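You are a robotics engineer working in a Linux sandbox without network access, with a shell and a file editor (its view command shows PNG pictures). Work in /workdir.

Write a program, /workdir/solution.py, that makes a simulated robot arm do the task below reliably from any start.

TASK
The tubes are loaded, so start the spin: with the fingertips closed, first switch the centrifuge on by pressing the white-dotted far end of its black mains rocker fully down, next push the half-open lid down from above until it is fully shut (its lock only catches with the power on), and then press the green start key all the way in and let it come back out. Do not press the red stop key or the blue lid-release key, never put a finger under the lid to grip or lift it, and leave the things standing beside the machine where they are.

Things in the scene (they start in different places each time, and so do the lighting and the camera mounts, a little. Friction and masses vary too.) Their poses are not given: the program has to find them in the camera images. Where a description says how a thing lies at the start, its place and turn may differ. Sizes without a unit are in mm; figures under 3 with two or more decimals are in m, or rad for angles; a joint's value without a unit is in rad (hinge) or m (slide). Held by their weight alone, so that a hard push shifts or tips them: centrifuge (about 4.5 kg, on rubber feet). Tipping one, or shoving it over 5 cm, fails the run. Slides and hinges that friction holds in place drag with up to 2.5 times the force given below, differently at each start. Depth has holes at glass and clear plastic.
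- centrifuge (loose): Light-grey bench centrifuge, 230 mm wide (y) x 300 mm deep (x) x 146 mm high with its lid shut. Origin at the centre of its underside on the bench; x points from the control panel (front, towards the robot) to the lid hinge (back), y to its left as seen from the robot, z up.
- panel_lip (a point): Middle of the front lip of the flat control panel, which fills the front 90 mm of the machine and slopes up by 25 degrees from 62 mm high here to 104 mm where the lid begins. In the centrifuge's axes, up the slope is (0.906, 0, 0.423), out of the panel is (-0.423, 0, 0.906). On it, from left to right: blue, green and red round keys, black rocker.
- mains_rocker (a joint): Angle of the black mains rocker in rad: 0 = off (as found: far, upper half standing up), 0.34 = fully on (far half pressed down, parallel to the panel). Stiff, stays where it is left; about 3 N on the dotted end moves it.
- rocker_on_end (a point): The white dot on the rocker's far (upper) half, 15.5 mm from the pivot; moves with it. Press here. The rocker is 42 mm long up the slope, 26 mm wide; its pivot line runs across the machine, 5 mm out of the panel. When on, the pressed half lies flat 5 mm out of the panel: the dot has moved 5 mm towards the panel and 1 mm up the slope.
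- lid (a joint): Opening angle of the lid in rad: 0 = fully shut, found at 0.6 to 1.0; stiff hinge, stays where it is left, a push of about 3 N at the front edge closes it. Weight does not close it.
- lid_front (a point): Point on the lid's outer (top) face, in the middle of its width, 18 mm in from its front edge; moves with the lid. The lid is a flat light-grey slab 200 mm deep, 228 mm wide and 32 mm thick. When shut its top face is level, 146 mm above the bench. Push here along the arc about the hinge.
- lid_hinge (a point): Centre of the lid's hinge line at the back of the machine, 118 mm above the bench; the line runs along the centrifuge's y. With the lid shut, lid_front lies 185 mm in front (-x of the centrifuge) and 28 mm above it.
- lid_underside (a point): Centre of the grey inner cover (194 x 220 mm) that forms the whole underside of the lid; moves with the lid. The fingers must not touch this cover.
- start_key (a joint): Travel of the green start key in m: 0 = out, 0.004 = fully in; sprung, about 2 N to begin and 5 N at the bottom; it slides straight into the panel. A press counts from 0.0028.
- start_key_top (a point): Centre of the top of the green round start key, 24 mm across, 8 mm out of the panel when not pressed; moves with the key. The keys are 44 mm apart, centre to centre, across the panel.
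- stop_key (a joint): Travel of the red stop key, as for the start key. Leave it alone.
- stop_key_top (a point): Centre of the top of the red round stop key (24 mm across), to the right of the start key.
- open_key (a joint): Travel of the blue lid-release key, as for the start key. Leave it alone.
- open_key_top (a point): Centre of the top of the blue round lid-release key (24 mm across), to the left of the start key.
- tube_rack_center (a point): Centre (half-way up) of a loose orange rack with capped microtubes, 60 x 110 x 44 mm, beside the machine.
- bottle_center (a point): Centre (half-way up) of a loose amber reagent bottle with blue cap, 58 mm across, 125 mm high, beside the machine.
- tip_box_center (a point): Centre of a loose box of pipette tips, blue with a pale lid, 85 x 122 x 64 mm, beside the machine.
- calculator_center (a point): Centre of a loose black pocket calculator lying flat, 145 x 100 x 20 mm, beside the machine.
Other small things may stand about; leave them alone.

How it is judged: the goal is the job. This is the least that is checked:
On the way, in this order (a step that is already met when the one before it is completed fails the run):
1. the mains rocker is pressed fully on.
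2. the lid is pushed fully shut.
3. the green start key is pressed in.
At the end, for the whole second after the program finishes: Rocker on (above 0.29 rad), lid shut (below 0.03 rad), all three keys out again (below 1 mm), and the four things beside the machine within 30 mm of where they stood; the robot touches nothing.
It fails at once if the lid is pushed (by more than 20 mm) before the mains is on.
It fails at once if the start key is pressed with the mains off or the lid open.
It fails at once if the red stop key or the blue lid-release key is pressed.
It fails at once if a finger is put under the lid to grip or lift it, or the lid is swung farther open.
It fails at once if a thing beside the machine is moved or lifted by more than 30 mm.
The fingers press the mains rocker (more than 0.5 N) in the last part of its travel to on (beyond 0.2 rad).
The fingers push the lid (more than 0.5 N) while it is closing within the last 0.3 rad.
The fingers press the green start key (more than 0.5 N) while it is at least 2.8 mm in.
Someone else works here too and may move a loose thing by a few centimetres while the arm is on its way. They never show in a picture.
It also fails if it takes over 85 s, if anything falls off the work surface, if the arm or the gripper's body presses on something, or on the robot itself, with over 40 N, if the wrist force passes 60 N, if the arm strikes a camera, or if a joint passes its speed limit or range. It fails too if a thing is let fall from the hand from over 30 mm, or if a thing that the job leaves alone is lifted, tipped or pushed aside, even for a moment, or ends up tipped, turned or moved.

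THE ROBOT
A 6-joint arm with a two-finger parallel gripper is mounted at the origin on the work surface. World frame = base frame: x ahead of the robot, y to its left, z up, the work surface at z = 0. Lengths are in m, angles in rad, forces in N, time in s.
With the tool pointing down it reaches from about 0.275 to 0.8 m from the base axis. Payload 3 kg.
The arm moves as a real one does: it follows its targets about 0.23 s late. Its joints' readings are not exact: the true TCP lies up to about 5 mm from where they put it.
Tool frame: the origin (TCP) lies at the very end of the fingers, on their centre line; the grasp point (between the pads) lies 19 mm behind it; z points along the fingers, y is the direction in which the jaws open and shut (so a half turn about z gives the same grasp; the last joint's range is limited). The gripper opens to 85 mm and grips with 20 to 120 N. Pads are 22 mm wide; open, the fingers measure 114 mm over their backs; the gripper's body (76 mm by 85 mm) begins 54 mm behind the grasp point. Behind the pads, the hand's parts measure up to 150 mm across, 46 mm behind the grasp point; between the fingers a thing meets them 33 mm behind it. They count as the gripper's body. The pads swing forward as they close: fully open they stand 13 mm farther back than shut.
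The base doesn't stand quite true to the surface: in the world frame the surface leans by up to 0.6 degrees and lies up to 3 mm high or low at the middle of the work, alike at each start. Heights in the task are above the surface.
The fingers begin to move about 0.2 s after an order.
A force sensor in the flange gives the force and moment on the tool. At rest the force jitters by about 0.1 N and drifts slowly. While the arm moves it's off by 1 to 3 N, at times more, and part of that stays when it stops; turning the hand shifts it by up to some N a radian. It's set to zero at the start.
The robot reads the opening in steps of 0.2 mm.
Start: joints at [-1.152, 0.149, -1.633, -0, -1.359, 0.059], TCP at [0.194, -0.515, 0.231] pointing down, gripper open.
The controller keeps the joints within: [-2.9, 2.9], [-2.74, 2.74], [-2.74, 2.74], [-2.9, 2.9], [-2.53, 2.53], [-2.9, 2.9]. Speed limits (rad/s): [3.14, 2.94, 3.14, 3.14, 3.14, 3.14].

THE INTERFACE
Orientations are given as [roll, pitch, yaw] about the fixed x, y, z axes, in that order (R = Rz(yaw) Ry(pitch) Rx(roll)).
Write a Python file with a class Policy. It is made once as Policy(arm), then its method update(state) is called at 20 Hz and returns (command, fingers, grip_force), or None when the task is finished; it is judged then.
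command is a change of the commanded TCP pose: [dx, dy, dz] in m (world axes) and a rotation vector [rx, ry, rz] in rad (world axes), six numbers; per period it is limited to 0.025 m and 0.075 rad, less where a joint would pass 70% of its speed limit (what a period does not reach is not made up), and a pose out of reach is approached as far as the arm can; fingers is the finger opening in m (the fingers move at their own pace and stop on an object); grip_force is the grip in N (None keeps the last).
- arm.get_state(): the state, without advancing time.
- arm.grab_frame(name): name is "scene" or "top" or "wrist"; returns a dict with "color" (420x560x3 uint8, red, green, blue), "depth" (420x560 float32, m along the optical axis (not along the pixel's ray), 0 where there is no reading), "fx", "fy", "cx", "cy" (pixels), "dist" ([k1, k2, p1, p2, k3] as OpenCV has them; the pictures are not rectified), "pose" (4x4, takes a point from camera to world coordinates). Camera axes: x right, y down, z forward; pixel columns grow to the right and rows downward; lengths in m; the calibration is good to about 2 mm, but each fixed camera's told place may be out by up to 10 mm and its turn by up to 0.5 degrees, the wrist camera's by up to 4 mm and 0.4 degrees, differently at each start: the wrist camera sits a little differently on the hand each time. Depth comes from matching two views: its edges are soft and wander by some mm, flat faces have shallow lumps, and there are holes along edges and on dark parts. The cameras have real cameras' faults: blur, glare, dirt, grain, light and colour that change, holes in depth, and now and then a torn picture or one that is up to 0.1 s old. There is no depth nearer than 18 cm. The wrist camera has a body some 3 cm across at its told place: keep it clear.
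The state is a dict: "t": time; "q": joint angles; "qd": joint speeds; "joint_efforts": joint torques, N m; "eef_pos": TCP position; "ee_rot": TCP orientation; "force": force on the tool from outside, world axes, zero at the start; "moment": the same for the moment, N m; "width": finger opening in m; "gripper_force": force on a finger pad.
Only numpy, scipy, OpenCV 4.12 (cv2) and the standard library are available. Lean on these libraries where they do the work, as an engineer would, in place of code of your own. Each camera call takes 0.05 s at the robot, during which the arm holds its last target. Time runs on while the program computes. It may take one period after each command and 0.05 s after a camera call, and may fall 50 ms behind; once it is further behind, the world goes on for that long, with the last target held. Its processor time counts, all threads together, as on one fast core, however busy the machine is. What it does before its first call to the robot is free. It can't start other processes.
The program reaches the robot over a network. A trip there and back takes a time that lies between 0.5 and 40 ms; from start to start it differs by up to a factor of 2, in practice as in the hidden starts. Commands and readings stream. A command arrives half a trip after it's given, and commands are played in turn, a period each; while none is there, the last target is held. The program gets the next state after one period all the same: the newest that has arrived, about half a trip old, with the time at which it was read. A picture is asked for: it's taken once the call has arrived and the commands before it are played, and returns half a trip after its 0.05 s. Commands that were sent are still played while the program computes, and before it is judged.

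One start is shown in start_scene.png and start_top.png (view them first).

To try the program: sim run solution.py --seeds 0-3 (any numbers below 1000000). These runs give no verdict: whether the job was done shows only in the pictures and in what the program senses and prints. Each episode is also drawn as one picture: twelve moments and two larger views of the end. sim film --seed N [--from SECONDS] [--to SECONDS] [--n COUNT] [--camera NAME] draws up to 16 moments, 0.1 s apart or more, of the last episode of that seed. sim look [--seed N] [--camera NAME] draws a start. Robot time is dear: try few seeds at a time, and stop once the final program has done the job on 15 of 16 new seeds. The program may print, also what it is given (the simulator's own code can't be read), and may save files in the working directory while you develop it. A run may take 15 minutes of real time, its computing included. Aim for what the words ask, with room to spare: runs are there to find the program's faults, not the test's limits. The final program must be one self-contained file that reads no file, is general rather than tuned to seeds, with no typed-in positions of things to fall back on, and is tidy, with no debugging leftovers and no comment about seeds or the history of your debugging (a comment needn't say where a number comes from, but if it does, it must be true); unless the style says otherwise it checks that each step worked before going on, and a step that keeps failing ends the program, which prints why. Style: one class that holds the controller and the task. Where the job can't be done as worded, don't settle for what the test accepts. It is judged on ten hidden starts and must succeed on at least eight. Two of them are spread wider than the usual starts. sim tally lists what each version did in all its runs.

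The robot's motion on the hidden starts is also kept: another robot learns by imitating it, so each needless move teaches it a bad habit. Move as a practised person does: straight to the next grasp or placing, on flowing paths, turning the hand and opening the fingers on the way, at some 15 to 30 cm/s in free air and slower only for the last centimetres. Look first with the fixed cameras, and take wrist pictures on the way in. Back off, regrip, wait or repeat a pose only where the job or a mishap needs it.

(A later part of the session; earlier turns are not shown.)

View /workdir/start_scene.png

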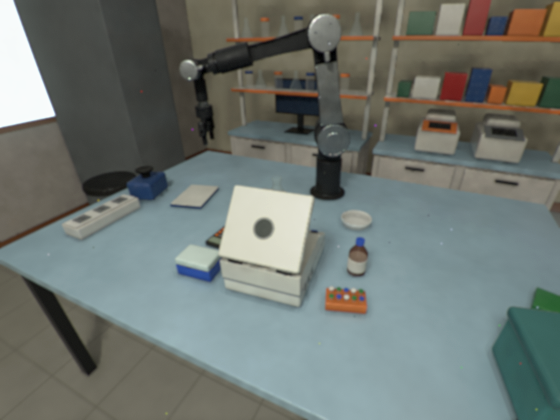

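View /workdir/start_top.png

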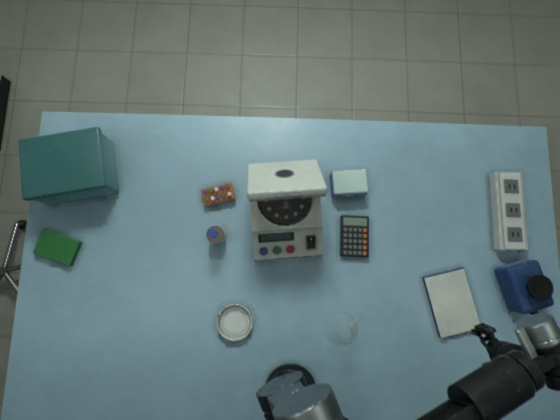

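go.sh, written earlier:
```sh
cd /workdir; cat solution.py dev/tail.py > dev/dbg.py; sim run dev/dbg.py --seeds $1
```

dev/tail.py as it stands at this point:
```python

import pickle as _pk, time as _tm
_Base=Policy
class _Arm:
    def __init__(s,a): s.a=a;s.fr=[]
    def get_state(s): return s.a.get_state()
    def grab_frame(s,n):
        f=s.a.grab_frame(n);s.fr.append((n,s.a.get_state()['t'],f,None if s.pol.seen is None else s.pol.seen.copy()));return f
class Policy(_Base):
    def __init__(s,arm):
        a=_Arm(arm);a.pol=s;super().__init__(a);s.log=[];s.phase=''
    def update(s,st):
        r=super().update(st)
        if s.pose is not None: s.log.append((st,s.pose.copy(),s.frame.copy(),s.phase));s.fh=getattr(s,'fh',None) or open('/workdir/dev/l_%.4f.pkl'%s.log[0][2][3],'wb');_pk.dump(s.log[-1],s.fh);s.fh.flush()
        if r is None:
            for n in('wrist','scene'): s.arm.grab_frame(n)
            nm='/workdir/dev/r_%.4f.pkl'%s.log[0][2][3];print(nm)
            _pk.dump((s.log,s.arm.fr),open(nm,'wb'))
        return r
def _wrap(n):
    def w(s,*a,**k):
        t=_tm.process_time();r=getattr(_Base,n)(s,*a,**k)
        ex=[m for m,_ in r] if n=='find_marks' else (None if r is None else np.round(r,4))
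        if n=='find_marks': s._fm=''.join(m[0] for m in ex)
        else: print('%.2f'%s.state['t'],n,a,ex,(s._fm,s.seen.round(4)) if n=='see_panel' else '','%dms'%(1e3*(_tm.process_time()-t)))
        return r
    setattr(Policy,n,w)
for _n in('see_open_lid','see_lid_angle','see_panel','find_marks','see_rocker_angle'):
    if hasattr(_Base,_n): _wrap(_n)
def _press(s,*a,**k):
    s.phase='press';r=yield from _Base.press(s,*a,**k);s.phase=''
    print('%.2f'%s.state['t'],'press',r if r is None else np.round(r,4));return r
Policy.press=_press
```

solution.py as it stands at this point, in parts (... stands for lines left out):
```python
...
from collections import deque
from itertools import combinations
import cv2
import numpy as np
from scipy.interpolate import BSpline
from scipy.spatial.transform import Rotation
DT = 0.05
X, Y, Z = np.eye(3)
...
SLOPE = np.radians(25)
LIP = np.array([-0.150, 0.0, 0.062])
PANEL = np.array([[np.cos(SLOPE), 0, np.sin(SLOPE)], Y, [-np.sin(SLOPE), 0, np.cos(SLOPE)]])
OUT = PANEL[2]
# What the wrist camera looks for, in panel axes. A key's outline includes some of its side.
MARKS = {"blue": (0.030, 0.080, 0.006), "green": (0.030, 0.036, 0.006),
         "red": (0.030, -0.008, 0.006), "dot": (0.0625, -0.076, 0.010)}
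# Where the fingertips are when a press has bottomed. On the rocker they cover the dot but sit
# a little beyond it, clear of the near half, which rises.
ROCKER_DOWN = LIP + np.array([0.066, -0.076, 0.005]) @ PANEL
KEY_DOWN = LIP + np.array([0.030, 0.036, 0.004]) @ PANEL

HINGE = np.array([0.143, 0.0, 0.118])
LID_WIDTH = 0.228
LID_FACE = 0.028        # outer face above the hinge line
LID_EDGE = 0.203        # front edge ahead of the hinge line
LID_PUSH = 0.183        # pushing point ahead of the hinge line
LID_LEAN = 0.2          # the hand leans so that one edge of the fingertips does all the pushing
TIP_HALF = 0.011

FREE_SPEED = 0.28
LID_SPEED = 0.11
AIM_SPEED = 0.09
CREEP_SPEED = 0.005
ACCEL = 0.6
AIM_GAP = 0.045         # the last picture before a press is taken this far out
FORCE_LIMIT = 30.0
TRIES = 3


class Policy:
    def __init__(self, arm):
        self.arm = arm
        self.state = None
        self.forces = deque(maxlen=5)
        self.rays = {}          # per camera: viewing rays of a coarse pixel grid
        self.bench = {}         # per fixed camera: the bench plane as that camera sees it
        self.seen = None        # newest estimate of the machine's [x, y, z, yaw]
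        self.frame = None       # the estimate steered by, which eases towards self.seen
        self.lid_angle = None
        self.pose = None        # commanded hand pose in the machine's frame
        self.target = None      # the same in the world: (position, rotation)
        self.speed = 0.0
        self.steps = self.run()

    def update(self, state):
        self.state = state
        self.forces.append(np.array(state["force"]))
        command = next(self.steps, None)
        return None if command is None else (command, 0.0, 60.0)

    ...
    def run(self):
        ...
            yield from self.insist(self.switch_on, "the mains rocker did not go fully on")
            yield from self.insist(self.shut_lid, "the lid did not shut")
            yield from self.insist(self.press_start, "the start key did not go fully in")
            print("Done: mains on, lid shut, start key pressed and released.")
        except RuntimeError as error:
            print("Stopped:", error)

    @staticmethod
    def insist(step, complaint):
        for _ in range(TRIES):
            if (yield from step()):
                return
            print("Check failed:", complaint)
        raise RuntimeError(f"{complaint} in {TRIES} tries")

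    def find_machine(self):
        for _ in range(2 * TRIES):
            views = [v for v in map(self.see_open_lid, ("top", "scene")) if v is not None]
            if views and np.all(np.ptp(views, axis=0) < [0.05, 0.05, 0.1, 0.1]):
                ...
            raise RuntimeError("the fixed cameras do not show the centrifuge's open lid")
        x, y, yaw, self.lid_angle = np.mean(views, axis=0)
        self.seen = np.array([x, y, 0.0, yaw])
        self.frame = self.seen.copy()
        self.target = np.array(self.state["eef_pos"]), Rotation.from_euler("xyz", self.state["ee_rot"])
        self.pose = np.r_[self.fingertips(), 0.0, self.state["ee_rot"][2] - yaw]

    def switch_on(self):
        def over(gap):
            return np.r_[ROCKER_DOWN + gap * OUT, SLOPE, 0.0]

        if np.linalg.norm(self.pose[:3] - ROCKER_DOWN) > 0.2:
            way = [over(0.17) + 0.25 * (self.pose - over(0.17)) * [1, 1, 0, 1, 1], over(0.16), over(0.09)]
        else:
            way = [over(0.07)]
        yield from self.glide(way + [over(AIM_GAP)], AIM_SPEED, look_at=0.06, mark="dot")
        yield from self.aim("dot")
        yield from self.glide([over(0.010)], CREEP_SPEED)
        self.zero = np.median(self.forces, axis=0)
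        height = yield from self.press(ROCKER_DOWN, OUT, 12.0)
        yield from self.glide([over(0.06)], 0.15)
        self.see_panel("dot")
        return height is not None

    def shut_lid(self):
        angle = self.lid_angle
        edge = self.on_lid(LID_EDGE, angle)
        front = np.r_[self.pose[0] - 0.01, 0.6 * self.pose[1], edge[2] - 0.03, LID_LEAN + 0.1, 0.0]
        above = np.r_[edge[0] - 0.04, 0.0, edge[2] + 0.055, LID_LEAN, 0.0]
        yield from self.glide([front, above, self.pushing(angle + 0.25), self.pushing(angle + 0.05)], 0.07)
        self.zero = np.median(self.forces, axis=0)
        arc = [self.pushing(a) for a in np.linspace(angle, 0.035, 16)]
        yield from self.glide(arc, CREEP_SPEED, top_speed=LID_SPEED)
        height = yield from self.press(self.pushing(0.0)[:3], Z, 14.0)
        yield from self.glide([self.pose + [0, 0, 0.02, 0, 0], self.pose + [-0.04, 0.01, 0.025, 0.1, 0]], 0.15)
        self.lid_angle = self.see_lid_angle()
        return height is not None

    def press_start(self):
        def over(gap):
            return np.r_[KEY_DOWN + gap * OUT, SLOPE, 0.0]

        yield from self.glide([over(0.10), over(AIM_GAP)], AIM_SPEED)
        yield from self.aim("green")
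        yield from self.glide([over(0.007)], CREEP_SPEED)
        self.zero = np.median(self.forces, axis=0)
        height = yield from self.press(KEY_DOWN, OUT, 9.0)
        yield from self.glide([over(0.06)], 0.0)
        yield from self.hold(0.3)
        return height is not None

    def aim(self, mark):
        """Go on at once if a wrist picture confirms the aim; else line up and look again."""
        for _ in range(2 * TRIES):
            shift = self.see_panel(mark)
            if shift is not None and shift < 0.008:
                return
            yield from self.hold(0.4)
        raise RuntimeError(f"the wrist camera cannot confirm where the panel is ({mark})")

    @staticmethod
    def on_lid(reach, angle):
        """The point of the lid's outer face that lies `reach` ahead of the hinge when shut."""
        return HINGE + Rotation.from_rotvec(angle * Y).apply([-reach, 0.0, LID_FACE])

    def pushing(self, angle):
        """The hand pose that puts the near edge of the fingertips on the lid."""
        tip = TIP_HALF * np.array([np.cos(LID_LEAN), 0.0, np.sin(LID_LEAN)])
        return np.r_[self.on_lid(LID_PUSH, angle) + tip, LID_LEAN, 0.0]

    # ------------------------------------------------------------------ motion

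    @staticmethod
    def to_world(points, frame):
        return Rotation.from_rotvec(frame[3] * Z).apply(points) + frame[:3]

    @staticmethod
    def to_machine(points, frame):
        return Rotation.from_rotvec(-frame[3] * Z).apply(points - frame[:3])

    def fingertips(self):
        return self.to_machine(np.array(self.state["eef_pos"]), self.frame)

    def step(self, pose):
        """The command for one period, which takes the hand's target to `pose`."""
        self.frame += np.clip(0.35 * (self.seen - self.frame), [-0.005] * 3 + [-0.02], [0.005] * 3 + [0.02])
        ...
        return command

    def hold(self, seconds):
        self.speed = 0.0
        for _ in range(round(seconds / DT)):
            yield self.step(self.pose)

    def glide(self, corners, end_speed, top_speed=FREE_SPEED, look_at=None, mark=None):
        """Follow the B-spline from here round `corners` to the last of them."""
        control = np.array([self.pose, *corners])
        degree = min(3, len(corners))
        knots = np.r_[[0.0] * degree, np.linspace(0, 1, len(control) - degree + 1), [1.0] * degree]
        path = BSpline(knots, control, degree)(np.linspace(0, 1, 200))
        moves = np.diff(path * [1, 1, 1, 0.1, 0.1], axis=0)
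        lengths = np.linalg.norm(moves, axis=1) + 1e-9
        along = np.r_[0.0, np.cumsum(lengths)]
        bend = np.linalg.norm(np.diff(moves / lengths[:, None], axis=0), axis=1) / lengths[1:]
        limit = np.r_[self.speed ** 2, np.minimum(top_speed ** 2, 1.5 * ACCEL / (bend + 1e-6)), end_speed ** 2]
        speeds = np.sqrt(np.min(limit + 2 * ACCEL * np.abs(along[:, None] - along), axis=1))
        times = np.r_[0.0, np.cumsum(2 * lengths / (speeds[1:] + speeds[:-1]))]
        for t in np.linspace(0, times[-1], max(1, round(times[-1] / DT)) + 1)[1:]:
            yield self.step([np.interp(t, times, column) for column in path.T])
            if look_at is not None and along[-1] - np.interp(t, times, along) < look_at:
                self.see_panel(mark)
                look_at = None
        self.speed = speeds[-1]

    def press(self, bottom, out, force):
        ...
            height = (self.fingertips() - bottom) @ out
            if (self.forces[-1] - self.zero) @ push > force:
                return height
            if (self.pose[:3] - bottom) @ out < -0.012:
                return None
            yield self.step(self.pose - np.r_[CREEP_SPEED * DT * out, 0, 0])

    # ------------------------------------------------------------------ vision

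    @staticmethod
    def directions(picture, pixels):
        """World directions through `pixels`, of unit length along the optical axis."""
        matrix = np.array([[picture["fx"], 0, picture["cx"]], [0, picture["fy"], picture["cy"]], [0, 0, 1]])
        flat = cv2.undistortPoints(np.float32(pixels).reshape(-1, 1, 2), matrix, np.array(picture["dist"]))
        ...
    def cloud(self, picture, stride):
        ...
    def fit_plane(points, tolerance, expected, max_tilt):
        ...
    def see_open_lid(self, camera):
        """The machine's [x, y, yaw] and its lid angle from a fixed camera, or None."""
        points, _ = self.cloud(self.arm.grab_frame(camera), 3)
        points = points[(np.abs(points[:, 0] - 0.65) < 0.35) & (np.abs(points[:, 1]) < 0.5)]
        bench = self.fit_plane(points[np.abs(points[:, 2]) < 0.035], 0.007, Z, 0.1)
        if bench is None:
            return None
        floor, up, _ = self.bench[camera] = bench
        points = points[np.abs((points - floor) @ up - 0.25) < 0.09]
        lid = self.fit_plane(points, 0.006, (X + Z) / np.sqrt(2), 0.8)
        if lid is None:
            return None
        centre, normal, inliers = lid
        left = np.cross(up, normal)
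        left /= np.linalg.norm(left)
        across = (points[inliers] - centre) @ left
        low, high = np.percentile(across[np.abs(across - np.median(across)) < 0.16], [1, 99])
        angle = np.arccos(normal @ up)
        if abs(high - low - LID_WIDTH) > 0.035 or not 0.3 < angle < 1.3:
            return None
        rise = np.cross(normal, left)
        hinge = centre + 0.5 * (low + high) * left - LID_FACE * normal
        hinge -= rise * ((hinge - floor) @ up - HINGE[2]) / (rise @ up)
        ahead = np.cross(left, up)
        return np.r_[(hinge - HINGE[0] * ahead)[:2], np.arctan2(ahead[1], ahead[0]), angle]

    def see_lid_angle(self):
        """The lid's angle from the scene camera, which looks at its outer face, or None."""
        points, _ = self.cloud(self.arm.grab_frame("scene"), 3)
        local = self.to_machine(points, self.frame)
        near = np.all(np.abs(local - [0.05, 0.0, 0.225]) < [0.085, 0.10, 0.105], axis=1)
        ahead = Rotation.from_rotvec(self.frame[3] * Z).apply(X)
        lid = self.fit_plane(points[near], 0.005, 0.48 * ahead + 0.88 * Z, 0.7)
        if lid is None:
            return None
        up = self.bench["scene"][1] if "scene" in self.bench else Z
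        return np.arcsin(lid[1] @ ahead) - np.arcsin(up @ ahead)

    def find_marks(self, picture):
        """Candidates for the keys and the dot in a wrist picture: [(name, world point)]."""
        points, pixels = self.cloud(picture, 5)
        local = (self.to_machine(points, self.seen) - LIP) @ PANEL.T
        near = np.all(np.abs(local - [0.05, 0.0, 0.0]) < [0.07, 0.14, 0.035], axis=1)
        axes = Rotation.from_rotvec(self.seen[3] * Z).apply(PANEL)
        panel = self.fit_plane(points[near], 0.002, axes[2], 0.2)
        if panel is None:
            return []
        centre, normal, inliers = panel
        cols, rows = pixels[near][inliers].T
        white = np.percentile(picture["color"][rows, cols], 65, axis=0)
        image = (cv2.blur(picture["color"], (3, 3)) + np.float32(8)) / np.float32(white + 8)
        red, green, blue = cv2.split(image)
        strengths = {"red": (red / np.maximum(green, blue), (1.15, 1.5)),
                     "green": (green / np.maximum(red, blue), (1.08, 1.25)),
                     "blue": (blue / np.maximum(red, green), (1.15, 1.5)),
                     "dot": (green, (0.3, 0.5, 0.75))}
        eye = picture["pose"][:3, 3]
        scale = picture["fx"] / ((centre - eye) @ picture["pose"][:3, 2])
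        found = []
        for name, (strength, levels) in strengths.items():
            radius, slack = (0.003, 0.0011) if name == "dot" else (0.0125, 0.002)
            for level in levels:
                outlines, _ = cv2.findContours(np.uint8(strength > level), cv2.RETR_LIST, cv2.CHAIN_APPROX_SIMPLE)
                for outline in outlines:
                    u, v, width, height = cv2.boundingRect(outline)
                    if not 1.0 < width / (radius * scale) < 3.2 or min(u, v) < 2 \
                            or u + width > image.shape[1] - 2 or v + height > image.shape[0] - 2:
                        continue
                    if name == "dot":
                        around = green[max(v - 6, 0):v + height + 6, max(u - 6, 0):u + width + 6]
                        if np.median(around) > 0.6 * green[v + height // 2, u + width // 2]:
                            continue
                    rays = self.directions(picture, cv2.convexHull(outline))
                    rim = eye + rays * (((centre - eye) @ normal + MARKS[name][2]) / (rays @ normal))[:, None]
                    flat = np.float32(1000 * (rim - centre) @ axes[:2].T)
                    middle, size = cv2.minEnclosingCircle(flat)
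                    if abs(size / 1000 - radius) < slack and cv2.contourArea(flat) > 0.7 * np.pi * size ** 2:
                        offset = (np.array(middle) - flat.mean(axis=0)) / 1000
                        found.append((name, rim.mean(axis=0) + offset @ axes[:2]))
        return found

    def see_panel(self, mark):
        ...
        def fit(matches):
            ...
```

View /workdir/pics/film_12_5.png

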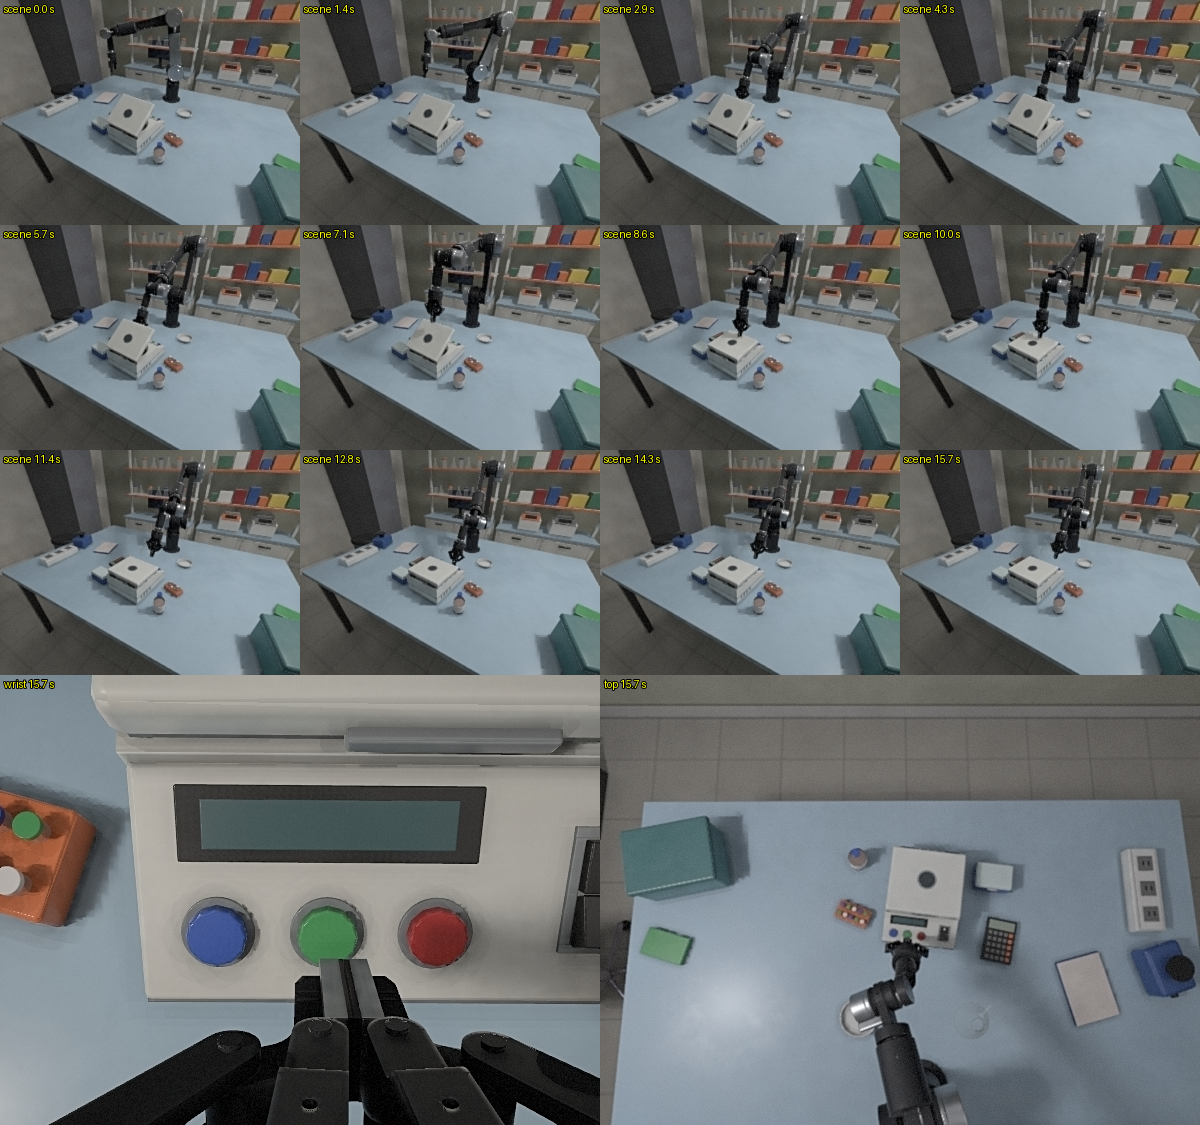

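```bash
cd /workdir; python3 - <<'E'
s=open('solution.py').read()
def between(a,b,new):
    global s
    i=s.index(a);j=s.index(b,i) if b else len(s);s=s[:i]+new+s[j:]
between('KEY_DOWN =','HINGE =','''KEY_DOWN = LIP + np.array([0.030, 0.036, 0.004]) @ PANEL
ROCKER_TRAVEL = 0.007   # of its far end
KEY_TRAVEL = 0.004
DOT_SHIFT = 0.0026      # how far up the slope the dot seems to move when switched, parallax included

''')
between('FREE_SPEED =','class Policy','''FREE_SPEED = 0.28
LID_SPEED = 0.12
AIM_SPEED = 0.09
PRESS_SPEED = 0.011
CREEP_SPEED = 0.0045    # the stops are stiff and the arm is late, so a stop is met this slowly
ACCEL = 0.6
AIM_GAP = 0.045         # the last picture before a press is taken this far out
FORCE_LIMIT = 25.0      # anywhere but in a press
TRIES = 3


''')
between('        self.forces = deque','    def update','''        self.forces = deque(maxlen=5)
        self.zero = np.zeros(3)     # the force reading with nothing touched
        self.guard_from = 0.0       # the force guard rests while a press is being released
        self.bench_up = Z           # the bench's normal as the scene camera has it
        self.seen = None            # newest estimate of the machine's [x, y, z, yaw]
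        self.frame = None           # the estimate steered by, which eases towards self.seen
        self.level = -np.inf        # the machine's z: as seen at first, as felt after the rocker
        self.level_felt = False
        self.lid_angle = None
        self.pose = None            # commanded hand pose in the machine's frame
        self.target = None          # the same in the world: (position, rotation)
        self.speed = 0.0
        self.steps = self.run()

''')
between('    def switch_on','    def aim','''    def switch_on(self):
        way = [self.facing(ROCKER_DOWN, 0.09), self.facing(ROCKER_DOWN, AIM_GAP)]
        if np.linalg.norm(self.pose[:3] - ROCKER_DOWN) > 0.2:
            high = self.facing(ROCKER_DOWN, 0.16)
            way = [high + (self.pose - high) * [0.25, 0.25, 0, 0.25, 0.25], high] + way
        yield from self.glide(way, AIM_SPEED, look_at=0.06)
        yield from self.aim("dot")
        yield from self.glide([self.facing(ROCKER_DOWN, ROCKER_TRAVEL + 0.005)], PRESS_SPEED)
        self.tare()
        height = yield from self.press(ROCKER_DOWN, OUT, 11.0, ROCKER_TRAVEL, doubt=0.003)
        yield from self.glide([self.facing(ROCKER_DOWN, 0.115)], 0.22)
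        shift = self.see_dot_shift()
        if height is None or abs(height) > 0.008 or (shift is not None and shift < 0.4 * DOT_SHIFT):
            return False
        self.seen[:3] += height * self.turned(OUT)
        self.level, self.level_felt = self.seen[2], True
        return True

    def shut_lid(self):
        angle = max(self.lid_angle, 0.1)
        edge = self.on_lid(LID_EDGE, angle)
        front = np.r_[self.pose[0] - 0.012, 0.7 * self.pose[1], max(edge[2], self.pose[2]), LID_LEAN + 0.1, 0.0]
        above = np.r_[edge[0] - 0.035, 0.0, edge[2] + 0.05, LID_LEAN, 0.0]
        yield from self.glide([front, above, self.pushing(angle + 0.22), self.pushing(angle + 0.05)], 0.08)
        self.tare()
        arc = [self.pushing(a) for a in np.linspace(angle, 0.035, 16)]
        yield from self.glide(arc, PRESS_SPEED, top_speed=LID_SPEED)
        height = yield from self.press(self.pushing(0.0)[:3], Z, 13.0, 0.0, doubt=0.001)
        yield from self.glide([self.pose + [0, 0, 0.025, 0, 0], self.pose + [-0.05, 0.012, 0.03, 0.1, 0]], 0.18)
        angle = self.see_lid_angle()
        if height is not None and abs(height) < 0.008 and (angle is None or angle < 0.035):
            return True
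        if angle is not None:
            self.lid_angle = angle
        yield from self.glide([self.facing(KEY_DOWN, 0.11)], 0.0)
        yield from self.aim("green")
        return False

    def press_start(self):
        yield from self.glide([self.facing(KEY_DOWN, 0.10), self.facing(KEY_DOWN, AIM_GAP)], AIM_SPEED)
        yield from self.aim("green")
        yield from self.glide([self.facing(KEY_DOWN, KEY_TRAVEL + 0.003)], PRESS_SPEED)
        self.tare()
        height = yield from self.press(KEY_DOWN, OUT, 8.0, KEY_TRAVEL, doubt=0.0015)
        yield from self.glide([self.facing(KEY_DOWN, 0.06)], 0.0)
        return height is not None and abs(height) < 0.003

''')
between('    @staticmethod\n    def on_lid','    @staticmethod\n    def on_lid','''    @staticmethod
    def facing(point, gap):
        """The hand pose square to the panel, `gap` out from `point`."""
        return np.r_[point + gap * OUT, SLOPE, 0.0]

''')
between('    def fingertips','    def fingertips','''    def turned(self, directions):
        """World directions from the machine's."""
        return Rotation.from_rotvec(self.seen[3] * Z).apply(directions)

    def tare(self):
        self.zero = np.median(self.forces, axis=0)

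''')
s=s.replace('''look_at=None, mark=None):
        """Follow the B-spline from here round `corners` to the last of them."""''','''look_at=None):
        """Follow the B-spline from here round `corners` to the last of them.

        With `look_at`, a wrist picture corrects the path that far before its end.
        """''')
between('            if look_at is not None','    # ------------------------------------------------------------------ vision','''            if self.state["t"] > self.guard_from and np.linalg.norm(self.forces[-1] - self.zero) > FORCE_LIMIT:
                yield from self.give_way()
                raise RuntimeError("the hand ran into something")
            if look_at is not None and along[-1] - np.interp(t, times, along) < look_at:
                self.see_panel("dot")
                look_at = None
        self.speed = speeds[-1]

    def give_way(self):
        """Draw back from an unexpected contact, along the force."""
        force = self.forces[-1] - self.zero
        away = self.to_machine(self.state["eef_pos"] + 0.015 * force / np.linalg.norm(force), self.frame)
        for _ in range(8):
            yield self.step(self.pose + np.r_[np.clip(away - self.pose[:3], -0.014, 0.014), 0, 0])

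    def press(self, bottom, out, force, travel, doubt):
        """Press against `out` until `force` shows a stop, expected at `bottom` give or take `doubt`.

        Returns the stop's height above `bottom`, or None if there was none. A first touch
        foretells the stop, `travel` farther on, in time to slow down for it.
        """
        self.speed = 0.0
        touched = False
        while True:
            height = (self.fingertips() - bottom) @ out
            ordered = (self.pose[:3] - bottom) @ out
            felt = (self.forces[-1] - self.zero) @ self.turned(out)
            if felt > force or ordered < -0.012:
                self.guard_from = self.state["t"] + 0.8
                return height if felt > force else None
            if travel and not touched and felt > 2.0 and height < travel + 0.008:
                touched = True
                doubt = max(doubt, height - travel + 0.001)
            speed = PRESS_SPEED if ordered > doubt else CREEP_SPEED
            yield self.step(self.pose - np.r_[speed * DT * out, 0, 0])

''')
s=s.replace('''        floor, up, _ = self.bench[camera] = bench
''','''        floor, up, _ = bench
        if camera == "scene":
            self.bench_up = up
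''').replace('''        up = self.bench["scene"][1] if "scene" in self.bench else Z
''','').replace('np.arcsin(up @ ahead)','np.arcsin(self.bench_up @ ahead)').replace('ahead = Rotation.from_rotvec(self.frame[3] * Z).apply(X)','ahead = self.turned(X)').replace('axes = Rotation.from_rotvec(self.seen[3] * Z).apply(PANEL)','axes = self.turned(PANEL)')
between('''                        offset = (np.array(middle)''',None,'''                        point = rim.mean(axis=0) + (np.array(middle) - flat.mean(axis=0)) / 1000 @ axes[:2]
                        if not any(name == n and np.linalg.norm(point - p) < 0.003 for n, p in found):
                            found.append((name, point))
        return found

    def fit_marks(self, marks, anchor):
        """The machine's frame that best explains `marks` ({name: world point}), above all `anchor`."""
        ours = np.array([MARK_POINTS[name] for name in marks])
        theirs = np.array(list(marks.values()))
        a, b = ((p - p.mean(axis=0))[:, :2] @ [1, 1j] for p in (ours, theirs))
        frame = np.r_[0.0, 0.0, 0.0, np.angle(np.vdot(a, b))]
        weights = [5.0 if name == anchor else 1.0 for name in marks]
        frame[:3] = np.average(theirs - self.to_world(ours, frame), axis=0, weights=weights)
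        return frame

    def match_marks(self):
        """The largest set of marks in a new wrist picture that fits the panel's layout."""
        found = self.find_marks(self.arm.grab_frame("wrist"))
        best = {}
        for (first, p), (second, q) in combinations(found, 2):
            spacing = np.linalg.norm(MARK_POINTS[first] - MARK_POINTS[second])
            if first == second or abs(np.linalg.norm(p - q) - spacing) > 0.004:
                continue
            frame = self.fit_marks({first: p, second: q}, None)
            marks = {name: point for name, point in found
                     if np.linalg.norm(self.to_world(MARK_POINTS[name], frame) - point) < 0.005}
            if abs(frame[3] - self.seen[3]) < 0.35 and len(marks) > max(len(best), 1):
                best = marks
        return best

    def see_panel(self, anchor):
        """Correct the machine's pose from a wrist picture, most exactly at the mark `anchor`.

        Returns how far the hand's aim was off along the panel, or None if it was not recognised.
        """
        marks = self.match_marks()
        if not marks:
            return None
        self.seen = self.fit_marks(marks, anchor)
        if not self.level_felt:     # an old picture taken on the way in puts the panel too low
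            self.level = max(self.level, self.seen[2])
        self.seen[:3] += self.turned(OUT) * (self.level - self.seen[2]) / OUT[2]
        place = MARK_POINTS[anchor]
        return np.linalg.norm(PANEL[:2] @ (self.to_machine(self.to_world(place, self.seen), self.frame) - place))

    def see_dot_shift(self):
        """How far up the slope from its off position the dot appears, or None if unseen."""
        marks = self.match_marks()
        if "dot" not in marks or "red" not in marks:
            return None
        return (marks["dot"] - marks["red"]) @ self.turned(PANEL[0]) - (MARKS["dot"][0] - MARKS["red"][0])
''')
s=s.replace('''# Where the fingertips are''','''MARK_POINTS = {name: LIP + np.array(place) @ PANEL for name, place in MARKS.items()}
# Where the fingertips are''')
open('solution.py','w').write(s)
E
sed -i 's/see_rocker_angle/see_dot_shift/' dev/tail.py; rm dev/l_* dev/r_*; bash dev/go.sh 6-9
```

```text
seed 6: ran (15.38 s)
  peaks (forces smoothed over 0.04 s; joint_speed as a share of its limit): {'wrist_N': 24.62, 'joint_speed': 0.29}
  printed:
    0.00 see_open_lid ('top',) [ 0.5624 -0.0507  0.1827  0.9748]  25ms
    0.00 see_open_lid ('scene',) [ 0.5691 -0.0513  0.187   0.993 ]  16ms
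    2.12 see_panel ('dot',) 0.0045 ('rgd', array([ 0.5665, -0.0507,  0.0075,  0.194 ])) 50ms
    2.48 see_panel ('dot',) 0.0006 ('rgd', array([ 0.5669, -0.0521,  0.0075,  0.1849])) 44ms
    5.30 press -0.0025
    5.95 see_dot_shift () 0.0025  43ms
    10.77 press -0.0017
    11.27 see_lid_angle () 0.0024  8ms
    11.93 see_panel ('green',) 0.0025 ('rgb', array([ 0.5699, -0.049 ,  0.0052,  0.193 ])) 36ms
    13.30 press 0.001
    Done: mains on, lid shut, start key pressed and released.
    /workdir/dev/r_0.1848.pkl
seed 7: ran (15.15 s)
  peaks (forces smoothed over 0.04 s; joint_speed as a share of its limit): {'wrist_N': 27.34, 'joint_speed': 0.3}
  printed:
    0.00 see_open_lid ('top',) [0.6164 0.0848 0.1283 0.7082]  26ms
    0.00 see_open_lid ('scene',) [0.6066 0.0931 0.1212 0.7171]  16ms
    2.58 see_panel ('dot',) 0.0092 ('rgd', array([0.6165, 0.0905, 0.0074, 0.1454])) 32ms
    2.94 see_panel ('dot',) 0.0007 ('rgd', array([0.6167, 0.0894, 0.0074, 0.1396])) 24ms
    5.46 press -0.0008
    6.11 see_dot_shift () 0.0018  23ms
    10.38 press -0.0018
    10.88 see_lid_angle () 0.0074  10ms
    11.54 see_panel ('green',) 0.003 ('rgb', array([0.6192, 0.092 , 0.0066, 0.1405])) 22ms
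    13.06 press 0.0008
    Done: mains on, lid shut, start key pressed and released.
    /workdir/dev/r_0.1247.pkl
seed 8: ran (15.66 s)
  peaks (forces smoothed over 0.04 s; joint_speed as a share of its limit): {'wrist_N': 24.84, 'joint_speed': 0.32}
  printed:
    0.00 see_open_lid ('top',) [ 0.5959  0.0162 -0.1302  0.9413]  17ms
    0.00 see_open_lid ('scene',) [ 0.6015  0.0239 -0.1333  0.9476]  15ms
    2.42 see_panel ('dot',) 0.007 ('rd', array([ 0.6001,  0.0261,  0.0059, -0.1324])) 28ms
    2.79 see_panel ('dot',) 0.0039 ('rgd', array([ 0.6032,  0.0271,  0.0074, -0.1326])) 25ms
    5.11 press -0.0004
    5.76 see_dot_shift () 0.0019  18ms
    10.68 press -0.0027
    11.18 see_lid_angle () 0.0054  11ms
    11.85 see_panel ('green',) 0.0025 ('rgb', array([ 0.6012,  0.0289,  0.007 , -0.1263])) 24ms
    13.57 press -0.0005
    Done: mains on, lid shut, start key pressed and released.
    /workdir/dev/r_-0.1318.pkl
seed 9: ran (14.82 s)
  peaks (forces smoothed over 0.04 s; joint_speed as a share of its limit): {'wrist_N': 26.01, 'joint_speed': 0.3}
  printed:
    0.00 see_open_lid ('top',) [ 0.5889 -0.1417 -0.2879  0.8614]  18ms
    0.00 see_open_lid ('scene',) [ 0.5713 -0.1399 -0.2774  0.883 ]  15ms
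    2.03 see_panel ('dot',) 0.007 ('rgd', array([ 0.5811, -0.1462,  0.0063, -0.2822])) 38ms
    2.40 see_panel ('dot',) 0.0005 ('rgd', array([ 0.581 , -0.1464,  0.0063, -0.2844])) 23ms
    4.87 press -0.0012
    5.52 see_dot_shift () 0.002  24ms
    10.19 press -0.0021
    10.69 see_lid_angle () 0.0097  12ms
    11.36 see_panel ('green',) 0.0021 ('rgb', array([ 0.5839, -0.1445,  0.0052, -0.2766])) 27ms
    12.72 press 0.0011
    Done: mains on, lid shut, start key pressed and released.
    /workdir/dev/r_-0.2827.pkl
seed 6 drawn, picture: /workdir/pics/film_16_6.png
seed 7 drawn, picture: /workdir/pics/film_16_7.png
seed 8 drawn, picture: /workdir/pics/film_16_8.png
seed 9 drawn, picture: /workdir/pics/film_16_9.png
4 run
```

```bash
cd /workdir; cat > dev/ana.py <<'E'
import pickle,sys,glob,numpy as np
sys.path.insert(0,'.');from solution import *
ims=[]
for fn in sys.argv[1:]:
    log,fr=pickle.load(open(fn,'rb'))
    t=np.array([l[0]['t'] for l in log]);W=np.array([l[0]['eef_pos'] for l in log]);q=np.array([l[0]['q'] for l in log])
    F=np.array([l[0]['force'] for l in log]);ph=np.array([l[3]=='press' for l in log])
    ends=np.nonzero(ph[:-1]&~ph[1:])[0];frame=log[ends[0]+20][2]
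    P=Policy(None)
    class A:
        def grab_frame(s,n): return [f for m,_,f,_ in fr if m==n][0]
    P.arm=A();ang=P.see_open_lid('scene')[3]
    L=Policy.to_machine(W,frame)
    def dist(p):
        l=Rotation.from_rotvec(-ang*Y).apply(p-HINGE)
        return np.linalg.norm(np.maximum(np.abs(l-[-.108,0,.012])-[.105,.114,.016],0),axis=-1)
    Rm=[Rotation.from_rotvec(-frame[3]*Z)*Rotation.from_euler('xyz',l[0]['ee_rot']) for l in log]
    tip=np.array([dist(p+r.apply([[.011,0,0],[-.011,0,0]])).min() for p,r in zip(L,Rm)])
    cam=np.array([dist(p+r.apply([[.0745,-.0114,-.1417]])).min()-.02 for p,r in zip(L,Rm)])
    body=np.array([dist(p+r.apply([[a,b,c] for a in(-.038,.038) for b in(-.07,0,.07) for c in(-.065,-.1,-.15)])).min() for p,r in zip(L,Rm)])
    top=ends[0]+L[ends[0]:,2].argmax();c=top+np.argmax(tip[top:]<1e-4)
    l=Rotation.from_rotvec(-ang*Y).apply(L[c]+Rm[c].apply([-.011,0,0])-HINGE)
    print(fn[6:-4],'ang %.2f tip %.0f cam %.0f body %.0f'%(ang,tip[:top+1].min()*1e3,cam[:c].min()*1e3,body[:top].min()*1e3),'from edge %.0f'%((l[0]+.203)*1e3),'q3 %.2f %.2f q5 %.2f'%(q[:,2].min(),q[:,2].max(),abs(q[:,4]).min()),'rmax %.3f'%np.hypot(*W[:,:2].T).max(),'T %.1f'%t[-1])
    im=np.full((260,1500,3),255,np.uint8);v=np.linalg.norm(np.diff(W,axis=0),axis=1)/np.diff(t)
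    cv2.polylines(im,[np.int32(np.c_[t[1:]*70,250-v*700])],False,(255,0,0));cv2.polylines(im,[np.int32(np.c_[t*70,230-(F[:,2]-F[45,2])*9])],False,(0,0,255))
    cv2.polylines(im,[np.int32(np.c_[1300+L[35:,0]*900,310-L[35:,2]*900])],False,(0,0,0))
    lid=np.array([HINGE+Rotation.from_rotvec(ang*Y).apply(p) for p in([0,0,.028],[-.203,0,.028],[-.203,0,-.004],[0,0,-.004])])
    cv2.polylines(im,[np.int32(np.c_[1300+lid[:,0]*900,310-lid[:,2]*900])],True,(0,160,0))
    ims.append(im)
cv2.imwrite('pics/a.png',np.vstack(ims[:6]))
E
python3 dev/ana.py dev/r_*; sim film --seed 6 --from 3.2 --to 13.7 --n 16 --camera wrist
```

View /workdir/pics/a.png

```text
-0.1318 ang 0.95 tip 39 cam 85 body 99 from edge 22 q3 -2.36 -1.32 q5 0.58 rmax 0.682 T 14.2
-0.2827 ang 0.88 tip 31 cam 73 body 94 from edge 21 q3 -2.39 -1.38 q5 0.55 rmax 0.667 T 13.4
0.1247 ang 0.72 tip 28 cam 43 body 91 from edge 21 q3 -2.33 -1.41 q5 0.54 rmax 0.665 T 13.7
0.1848 ang 0.99 tip 36 cam 94 body 97 from edge 21 q3 -2.42 -1.39 q5 0.62 rmax 0.655 T 13.9
picture: /workdir/pics/part_0_6.png
```

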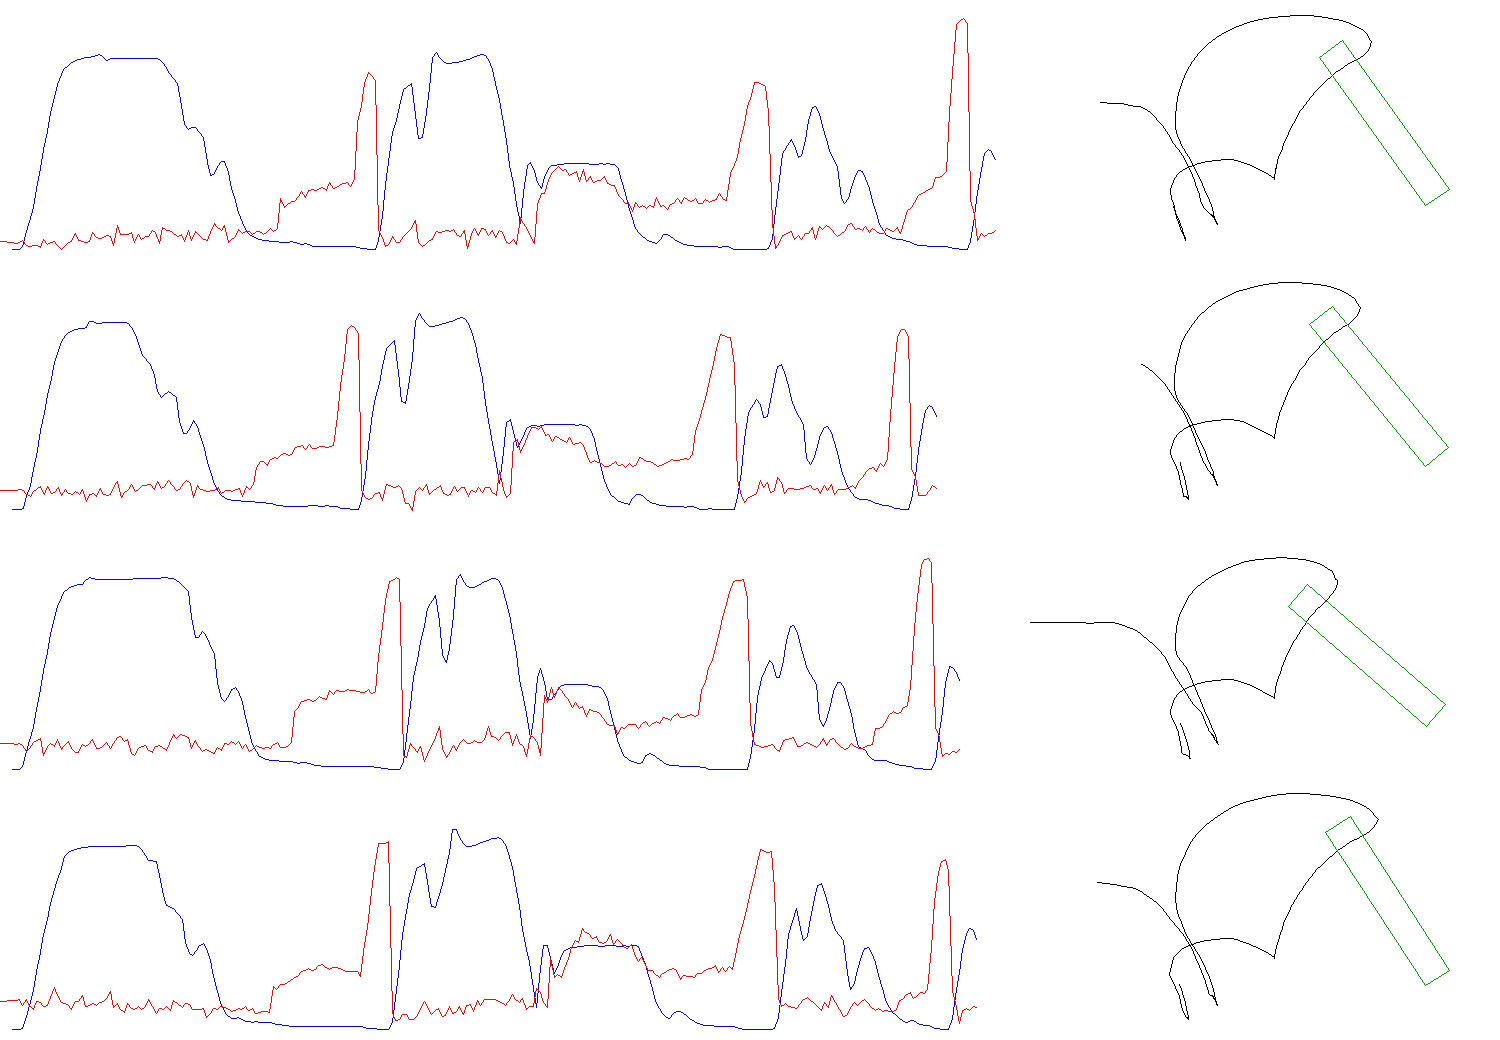

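View /workdir/pics/part_0_6.png

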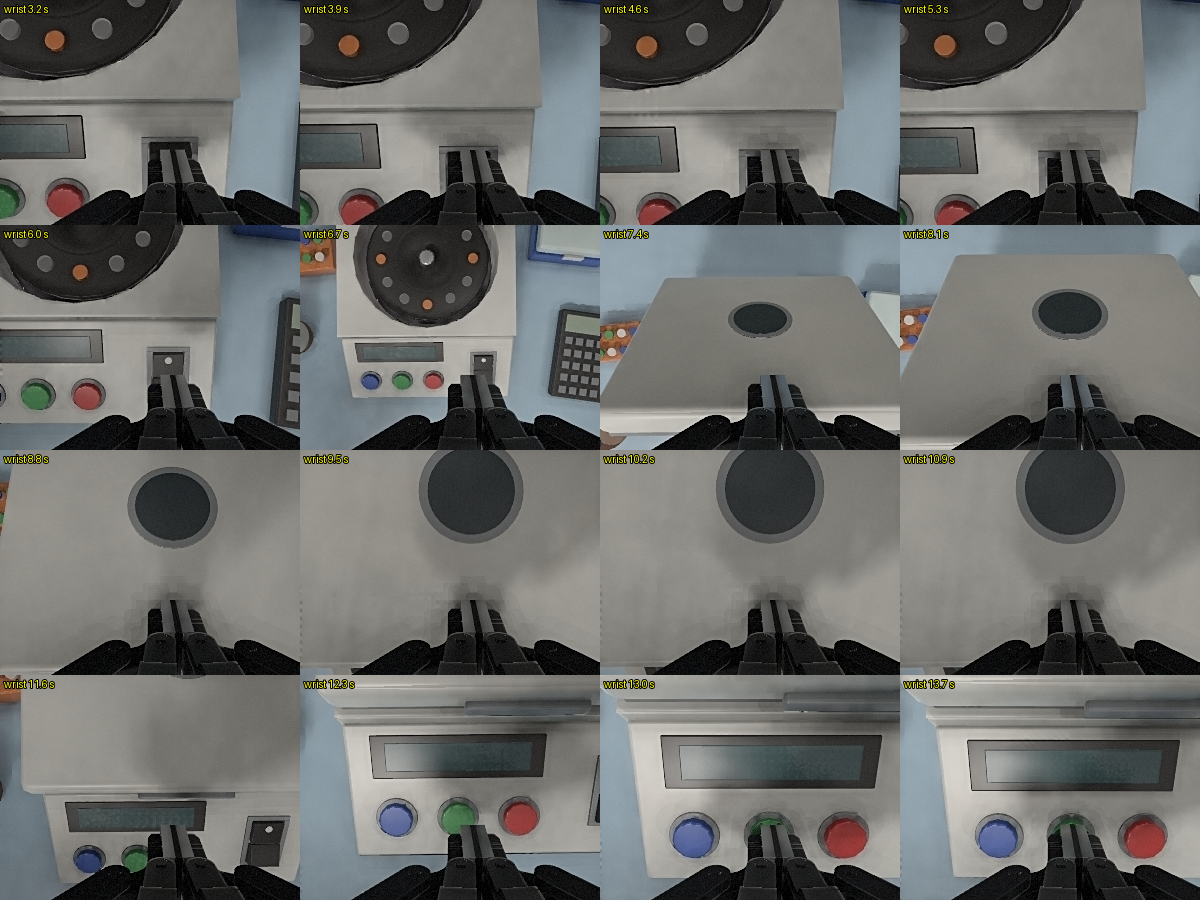

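```bash
cd /workdir; python3 - <<'E'
s=open('solution.py').read()
def between(a,b,new):
    global s
    i=s.index(a);j=s.index(b,i) if b else len(s);s=s[:i]+new+s[j:]
def rep(a,b):
    global s
    assert a in s,a
    s=s.replace(a,b)
between('    def aim','    @staticmethod\n    def facing','''    def aim(self, mark):
        """Go on at once if a wrist picture confirms the aim at `mark`.

        If it shows the aim to be off, line up and look again. If two pictures running show
        nothing, find the panel again from farther out.
        """
        blind = False
        for _ in range(3 * TRIES):
            error = self.see_panel(mark)
            if error is not None and error < 0.008:
                return
            if error is None and blind:
                here = self.pose
                yield from self.glide([self.facing(LIP + 0.04 * PANEL[0], 0.19)], 0.0)
                yield from self.hold(0.25)
                self.see_panel(mark)
                yield from self.glide([here + np.r_[0.06 * OUT, 0, 0], here], 0.0)
            blind = error is None and not blind
            yield from self.hold(0.35)
        raise RuntimeError("the wrist camera cannot confirm where the panel is")

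''')
rep('''        frame = np.r_[0.0, 0.0, 0.0, np.angle(np.vdot(a, b))]''','''        frame = np.r_[0.0, 0.0, 0.0, np.angle(np.vdot(a, b)) if len(marks) > 1 else self.seen[3]]''')
rep('''                best = marks
        return best
''','''                best = marks
        near = [(name, point) for name, point in found
                if np.linalg.norm(self.to_world(MARK_POINTS[name], self.seen) - point) < 0.055]
        return best or (dict(near) if len(near) == 1 else {})
''')
rep('''fits the panel's layout."""''','''fits the panel's layout.

        Failing that, a lone mark near its expected place.
        """''')
rep('ROCKER_TRAVEL + 0.005','ROCKER_TRAVEL + 0.004');rep('doubt=0.003','doubt=0.002')
rep('np.linspace(angle, 0.035, 16)','np.linspace(angle, 0.025, 16)');rep('0.0, doubt=0.001)','0.0, doubt=0.0)')
rep('self.pushing(angle + 0.22)','self.pushing(angle + 0.19)')
open('solution.py','w').write(s)
E
cat > dev/inject.py <<'E'

def _fm(s):
    yield from _Base.find_machine(s)
    k=int(abs(s.seen[3])*1e4)%1000
    import os
    i=0
    while True:
        try: os.mkdir('/workdir/dev/inj%d'%i);break
        except FileExistsError: i+=1
    d=[(0,-.04,.1),(.04,0,-.1),(-.03,.03,.1),(.03,-.03,0)][i%4];print('INJECT',d)
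    s.seen[:2]+=s.turned([d[0],d[1],0])[:2];s.seen[3]+=d[2];s.frame=s.seen.copy()
    s.pose=np.r_[s.fingertips(),0,s.state['ee_rot'][2]-s.seen[3]]
    if i%2: 
        s.skip=1
Policy.find_machine=_fm
_sp=Policy.see_panel
def _sp2(s,a):
    if getattr(s,'skip',0): s.skip=0;print('first look skipped');return None
    return _sp(s,a)
Policy.see_panel=_sp2
E
cat solution.py dev/tail.py dev/inject.py > dev/inj.py; rm dev/r_* dev/l_*; sim run dev/inj.py --seeds 10-13; python3 dev/ana.py dev/r_*
```

```text
seed 10: ran (14.04 s)
  peaks (forces smoothed over 0.04 s; joint_speed as a share of its limit): {'wrist_N': 26.19, 'joint_speed': 0.31}
  printed:
    0.00 see_open_lid ('top',) [ 0.6074 -0.1131 -0.2729  0.7906]  18ms
    0.00 see_open_lid ('scene',) [ 0.605  -0.1044 -0.2463  0.7976]  17ms
    INJECT (0.03, -0.03, 0)
    first look skipped
    2.39 see_panel ('dot',) 0.0315 ('rd', array([ 0.6113, -0.1146,  0.0037, -0.2522])) 29ms
    2.82 see_panel ('dot',) 0.0036 ('r', array([ 0.6094, -0.1147,  0.0037, -0.2522])) 18ms
    4.54 press 0.0015
    5.19 see_dot_shift () 0.002  19ms
    9.22 press -0.0015
    9.72 see_lid_angle () 0.0058  12ms
    10.41 see_panel ('green',) 0.0025 ('rgb', array([ 0.6102, -0.111 ,  0.005 , -0.2418])) 16ms
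    11.93 press 0.0005
    Done: mains on, lid shut, start key pressed and released.
    /workdir/dev/r_-0.2596.pkl
seed 11: ran (16.49 s)
  peaks (forces smoothed over 0.04 s; joint_speed as a share of its limit): {'wrist_N': 27.03, 'joint_speed': 0.3}
  printed:
    0.00 see_open_lid ('top',) [ 0.5553 -0.0858 -0.3321  0.6485]  19ms
    0.00 see_open_lid ('scene',) [ 0.5643 -0.0859 -0.3425  0.6554]  20ms
    INJECT (0.04, 0, -0.1)
    first look skipped
    2.52 see_panel ('dot',) None ('', array([ 0.5976, -0.0991,  0.    , -0.4373])) 40ms
    2.94 see_panel ('dot',) None ('', array([ 0.5976, -0.0991,  0.    , -0.4373])) 29ms
    4.32 see_panel ('dot',) 0.024 ('rgbd', array([ 0.567 , -0.0846,  0.0033, -0.3435])) 31ms
    5.78 see_panel ('dot',) 0.0011 ('rd', array([ 0.5666, -0.0865,  0.0033, -0.3529])) 27ms
    7.70 press 0.0006
    8.35 see_dot_shift () 0.0024  27ms
    11.87 press -0.0006
    12.37 see_lid_angle () -0.0065  14ms
    13.03 see_panel ('green',) 0.0021 ('rgb', array([ 0.5677, -0.0836,  0.0039, -0.3443])) 30ms
    14.40 press 0.001
    Done: mains on, lid shut, start key pressed and released.
    /workdir/dev/r_-0.4373.pkl
seed 12: ran (15.22 s)
  peaks (forces smoothed over 0.04 s; joint_speed as a share of its limit): {'wrist_N': 22.7, 'joint_speed': 0.33}
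  printed:
    0.00 see_open_lid ('top',) [ 0.574   0.0499 -0.5786  0.7248]  19ms
    0.00 see_open_lid ('scene',) [ 0.5759  0.0509 -0.5566  0.7364]  16ms
    INJECT (0, -0.04, 0.1)
    2.52 see_panel ('dot',) 0.0477 ('d', array([ 0.5774,  0.0575,  0.0084, -0.4676])) 38ms
    2.89 see_panel ('dot',) 0.0109 ('rd', array([ 0.5791,  0.047 ,  0.0084, -0.5522])) 28ms
    3.31 see_panel ('dot',) 0.0004 ('rd', array([ 0.5789,  0.0457,  0.0084, -0.5607])) 20ms
    6.03 press -0.0027
    6.67 see_dot_shift () 0.002  28ms
    10.59 press -0.0018
    11.09 see_lid_angle () 0.0048  8ms
    11.76 see_panel ('green',) 0.0019 ('rgb', array([ 0.5825,  0.0468,  0.006 , -0.5509])) 26ms
    13.12 press 0.0016
    Done: mains on, lid shut, start key pressed and released.
    /workdir/dev/r_-0.4676.pkl
seed 13: ran (14.44 s)
  peaks (forces smoothed over 0.04 s; joint_speed as a share of its limit): {'wrist_N': 26.93, 'joint_speed': 0.28}
  printed:
    0.00 see_open_lid ('top',) [ 0.6062 -0.0135  0.041   0.6223]  18ms
    0.00 see_open_lid ('scene',) [ 0.5864 -0.0173  0.0296  0.6298]  15ms
    INJECT (-0.03, 0.03, 0.1)
    2.28 see_panel ('dot',) 0.0371 ('rgd', array([ 0.5978, -0.0214,  0.008 ,  0.0421])) 32ms
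    2.67 see_panel ('dot',) 0.0073 ('rgd', array([ 0.5977, -0.0227,  0.008 ,  0.0351])) 24ms
    5.24 press -0.002
    5.89 see_dot_shift () 0.0022  22ms
    9.68 press -0.0022
    10.18 see_lid_angle () 0.0123  14ms
    10.85 see_panel ('green',) 0.0018 ('rgb', array([ 0.5996, -0.0199,  0.0061,  0.0442])) 18ms
    12.33 press 0.0007
    Done: mains on, lid shut, start key pressed and released.
    /workdir/dev/r_0.1353.pkl
seed 10 drawn, picture: /workdir/pics/film_20_10.png
seed 11 drawn, picture: /workdir/pics/film_20_11.png
seed 12 drawn, picture: /workdir/pics/film_20_12.png
seed 13 drawn, picture: /workdir/pics/film_20_13.png
4 run
-0.2596 ang 0.80 tip 31 cam 57 body 87 from edge 21 q3 -2.34 -1.38 q5 0.54 rmax 0.672 T 12.6
-0.4373 ang 0.66 tip 31 cam 37 body 53 from edge 21 q3 -2.42 -1.61 q5 0.59 rmax 0.605 T 15.1
-0.4676 ang 0.74 tip 28 cam 47 body 91 from edge 22 q3 -2.42 -1.54 q5 0.76 rmax 0.615 T 13.8
0.1353 ang 0.63 tip 28 cam 34 body 74 from edge 20 q3 -2.39 -1.55 q5 0.55 rmax 0.627 T 13.0
```

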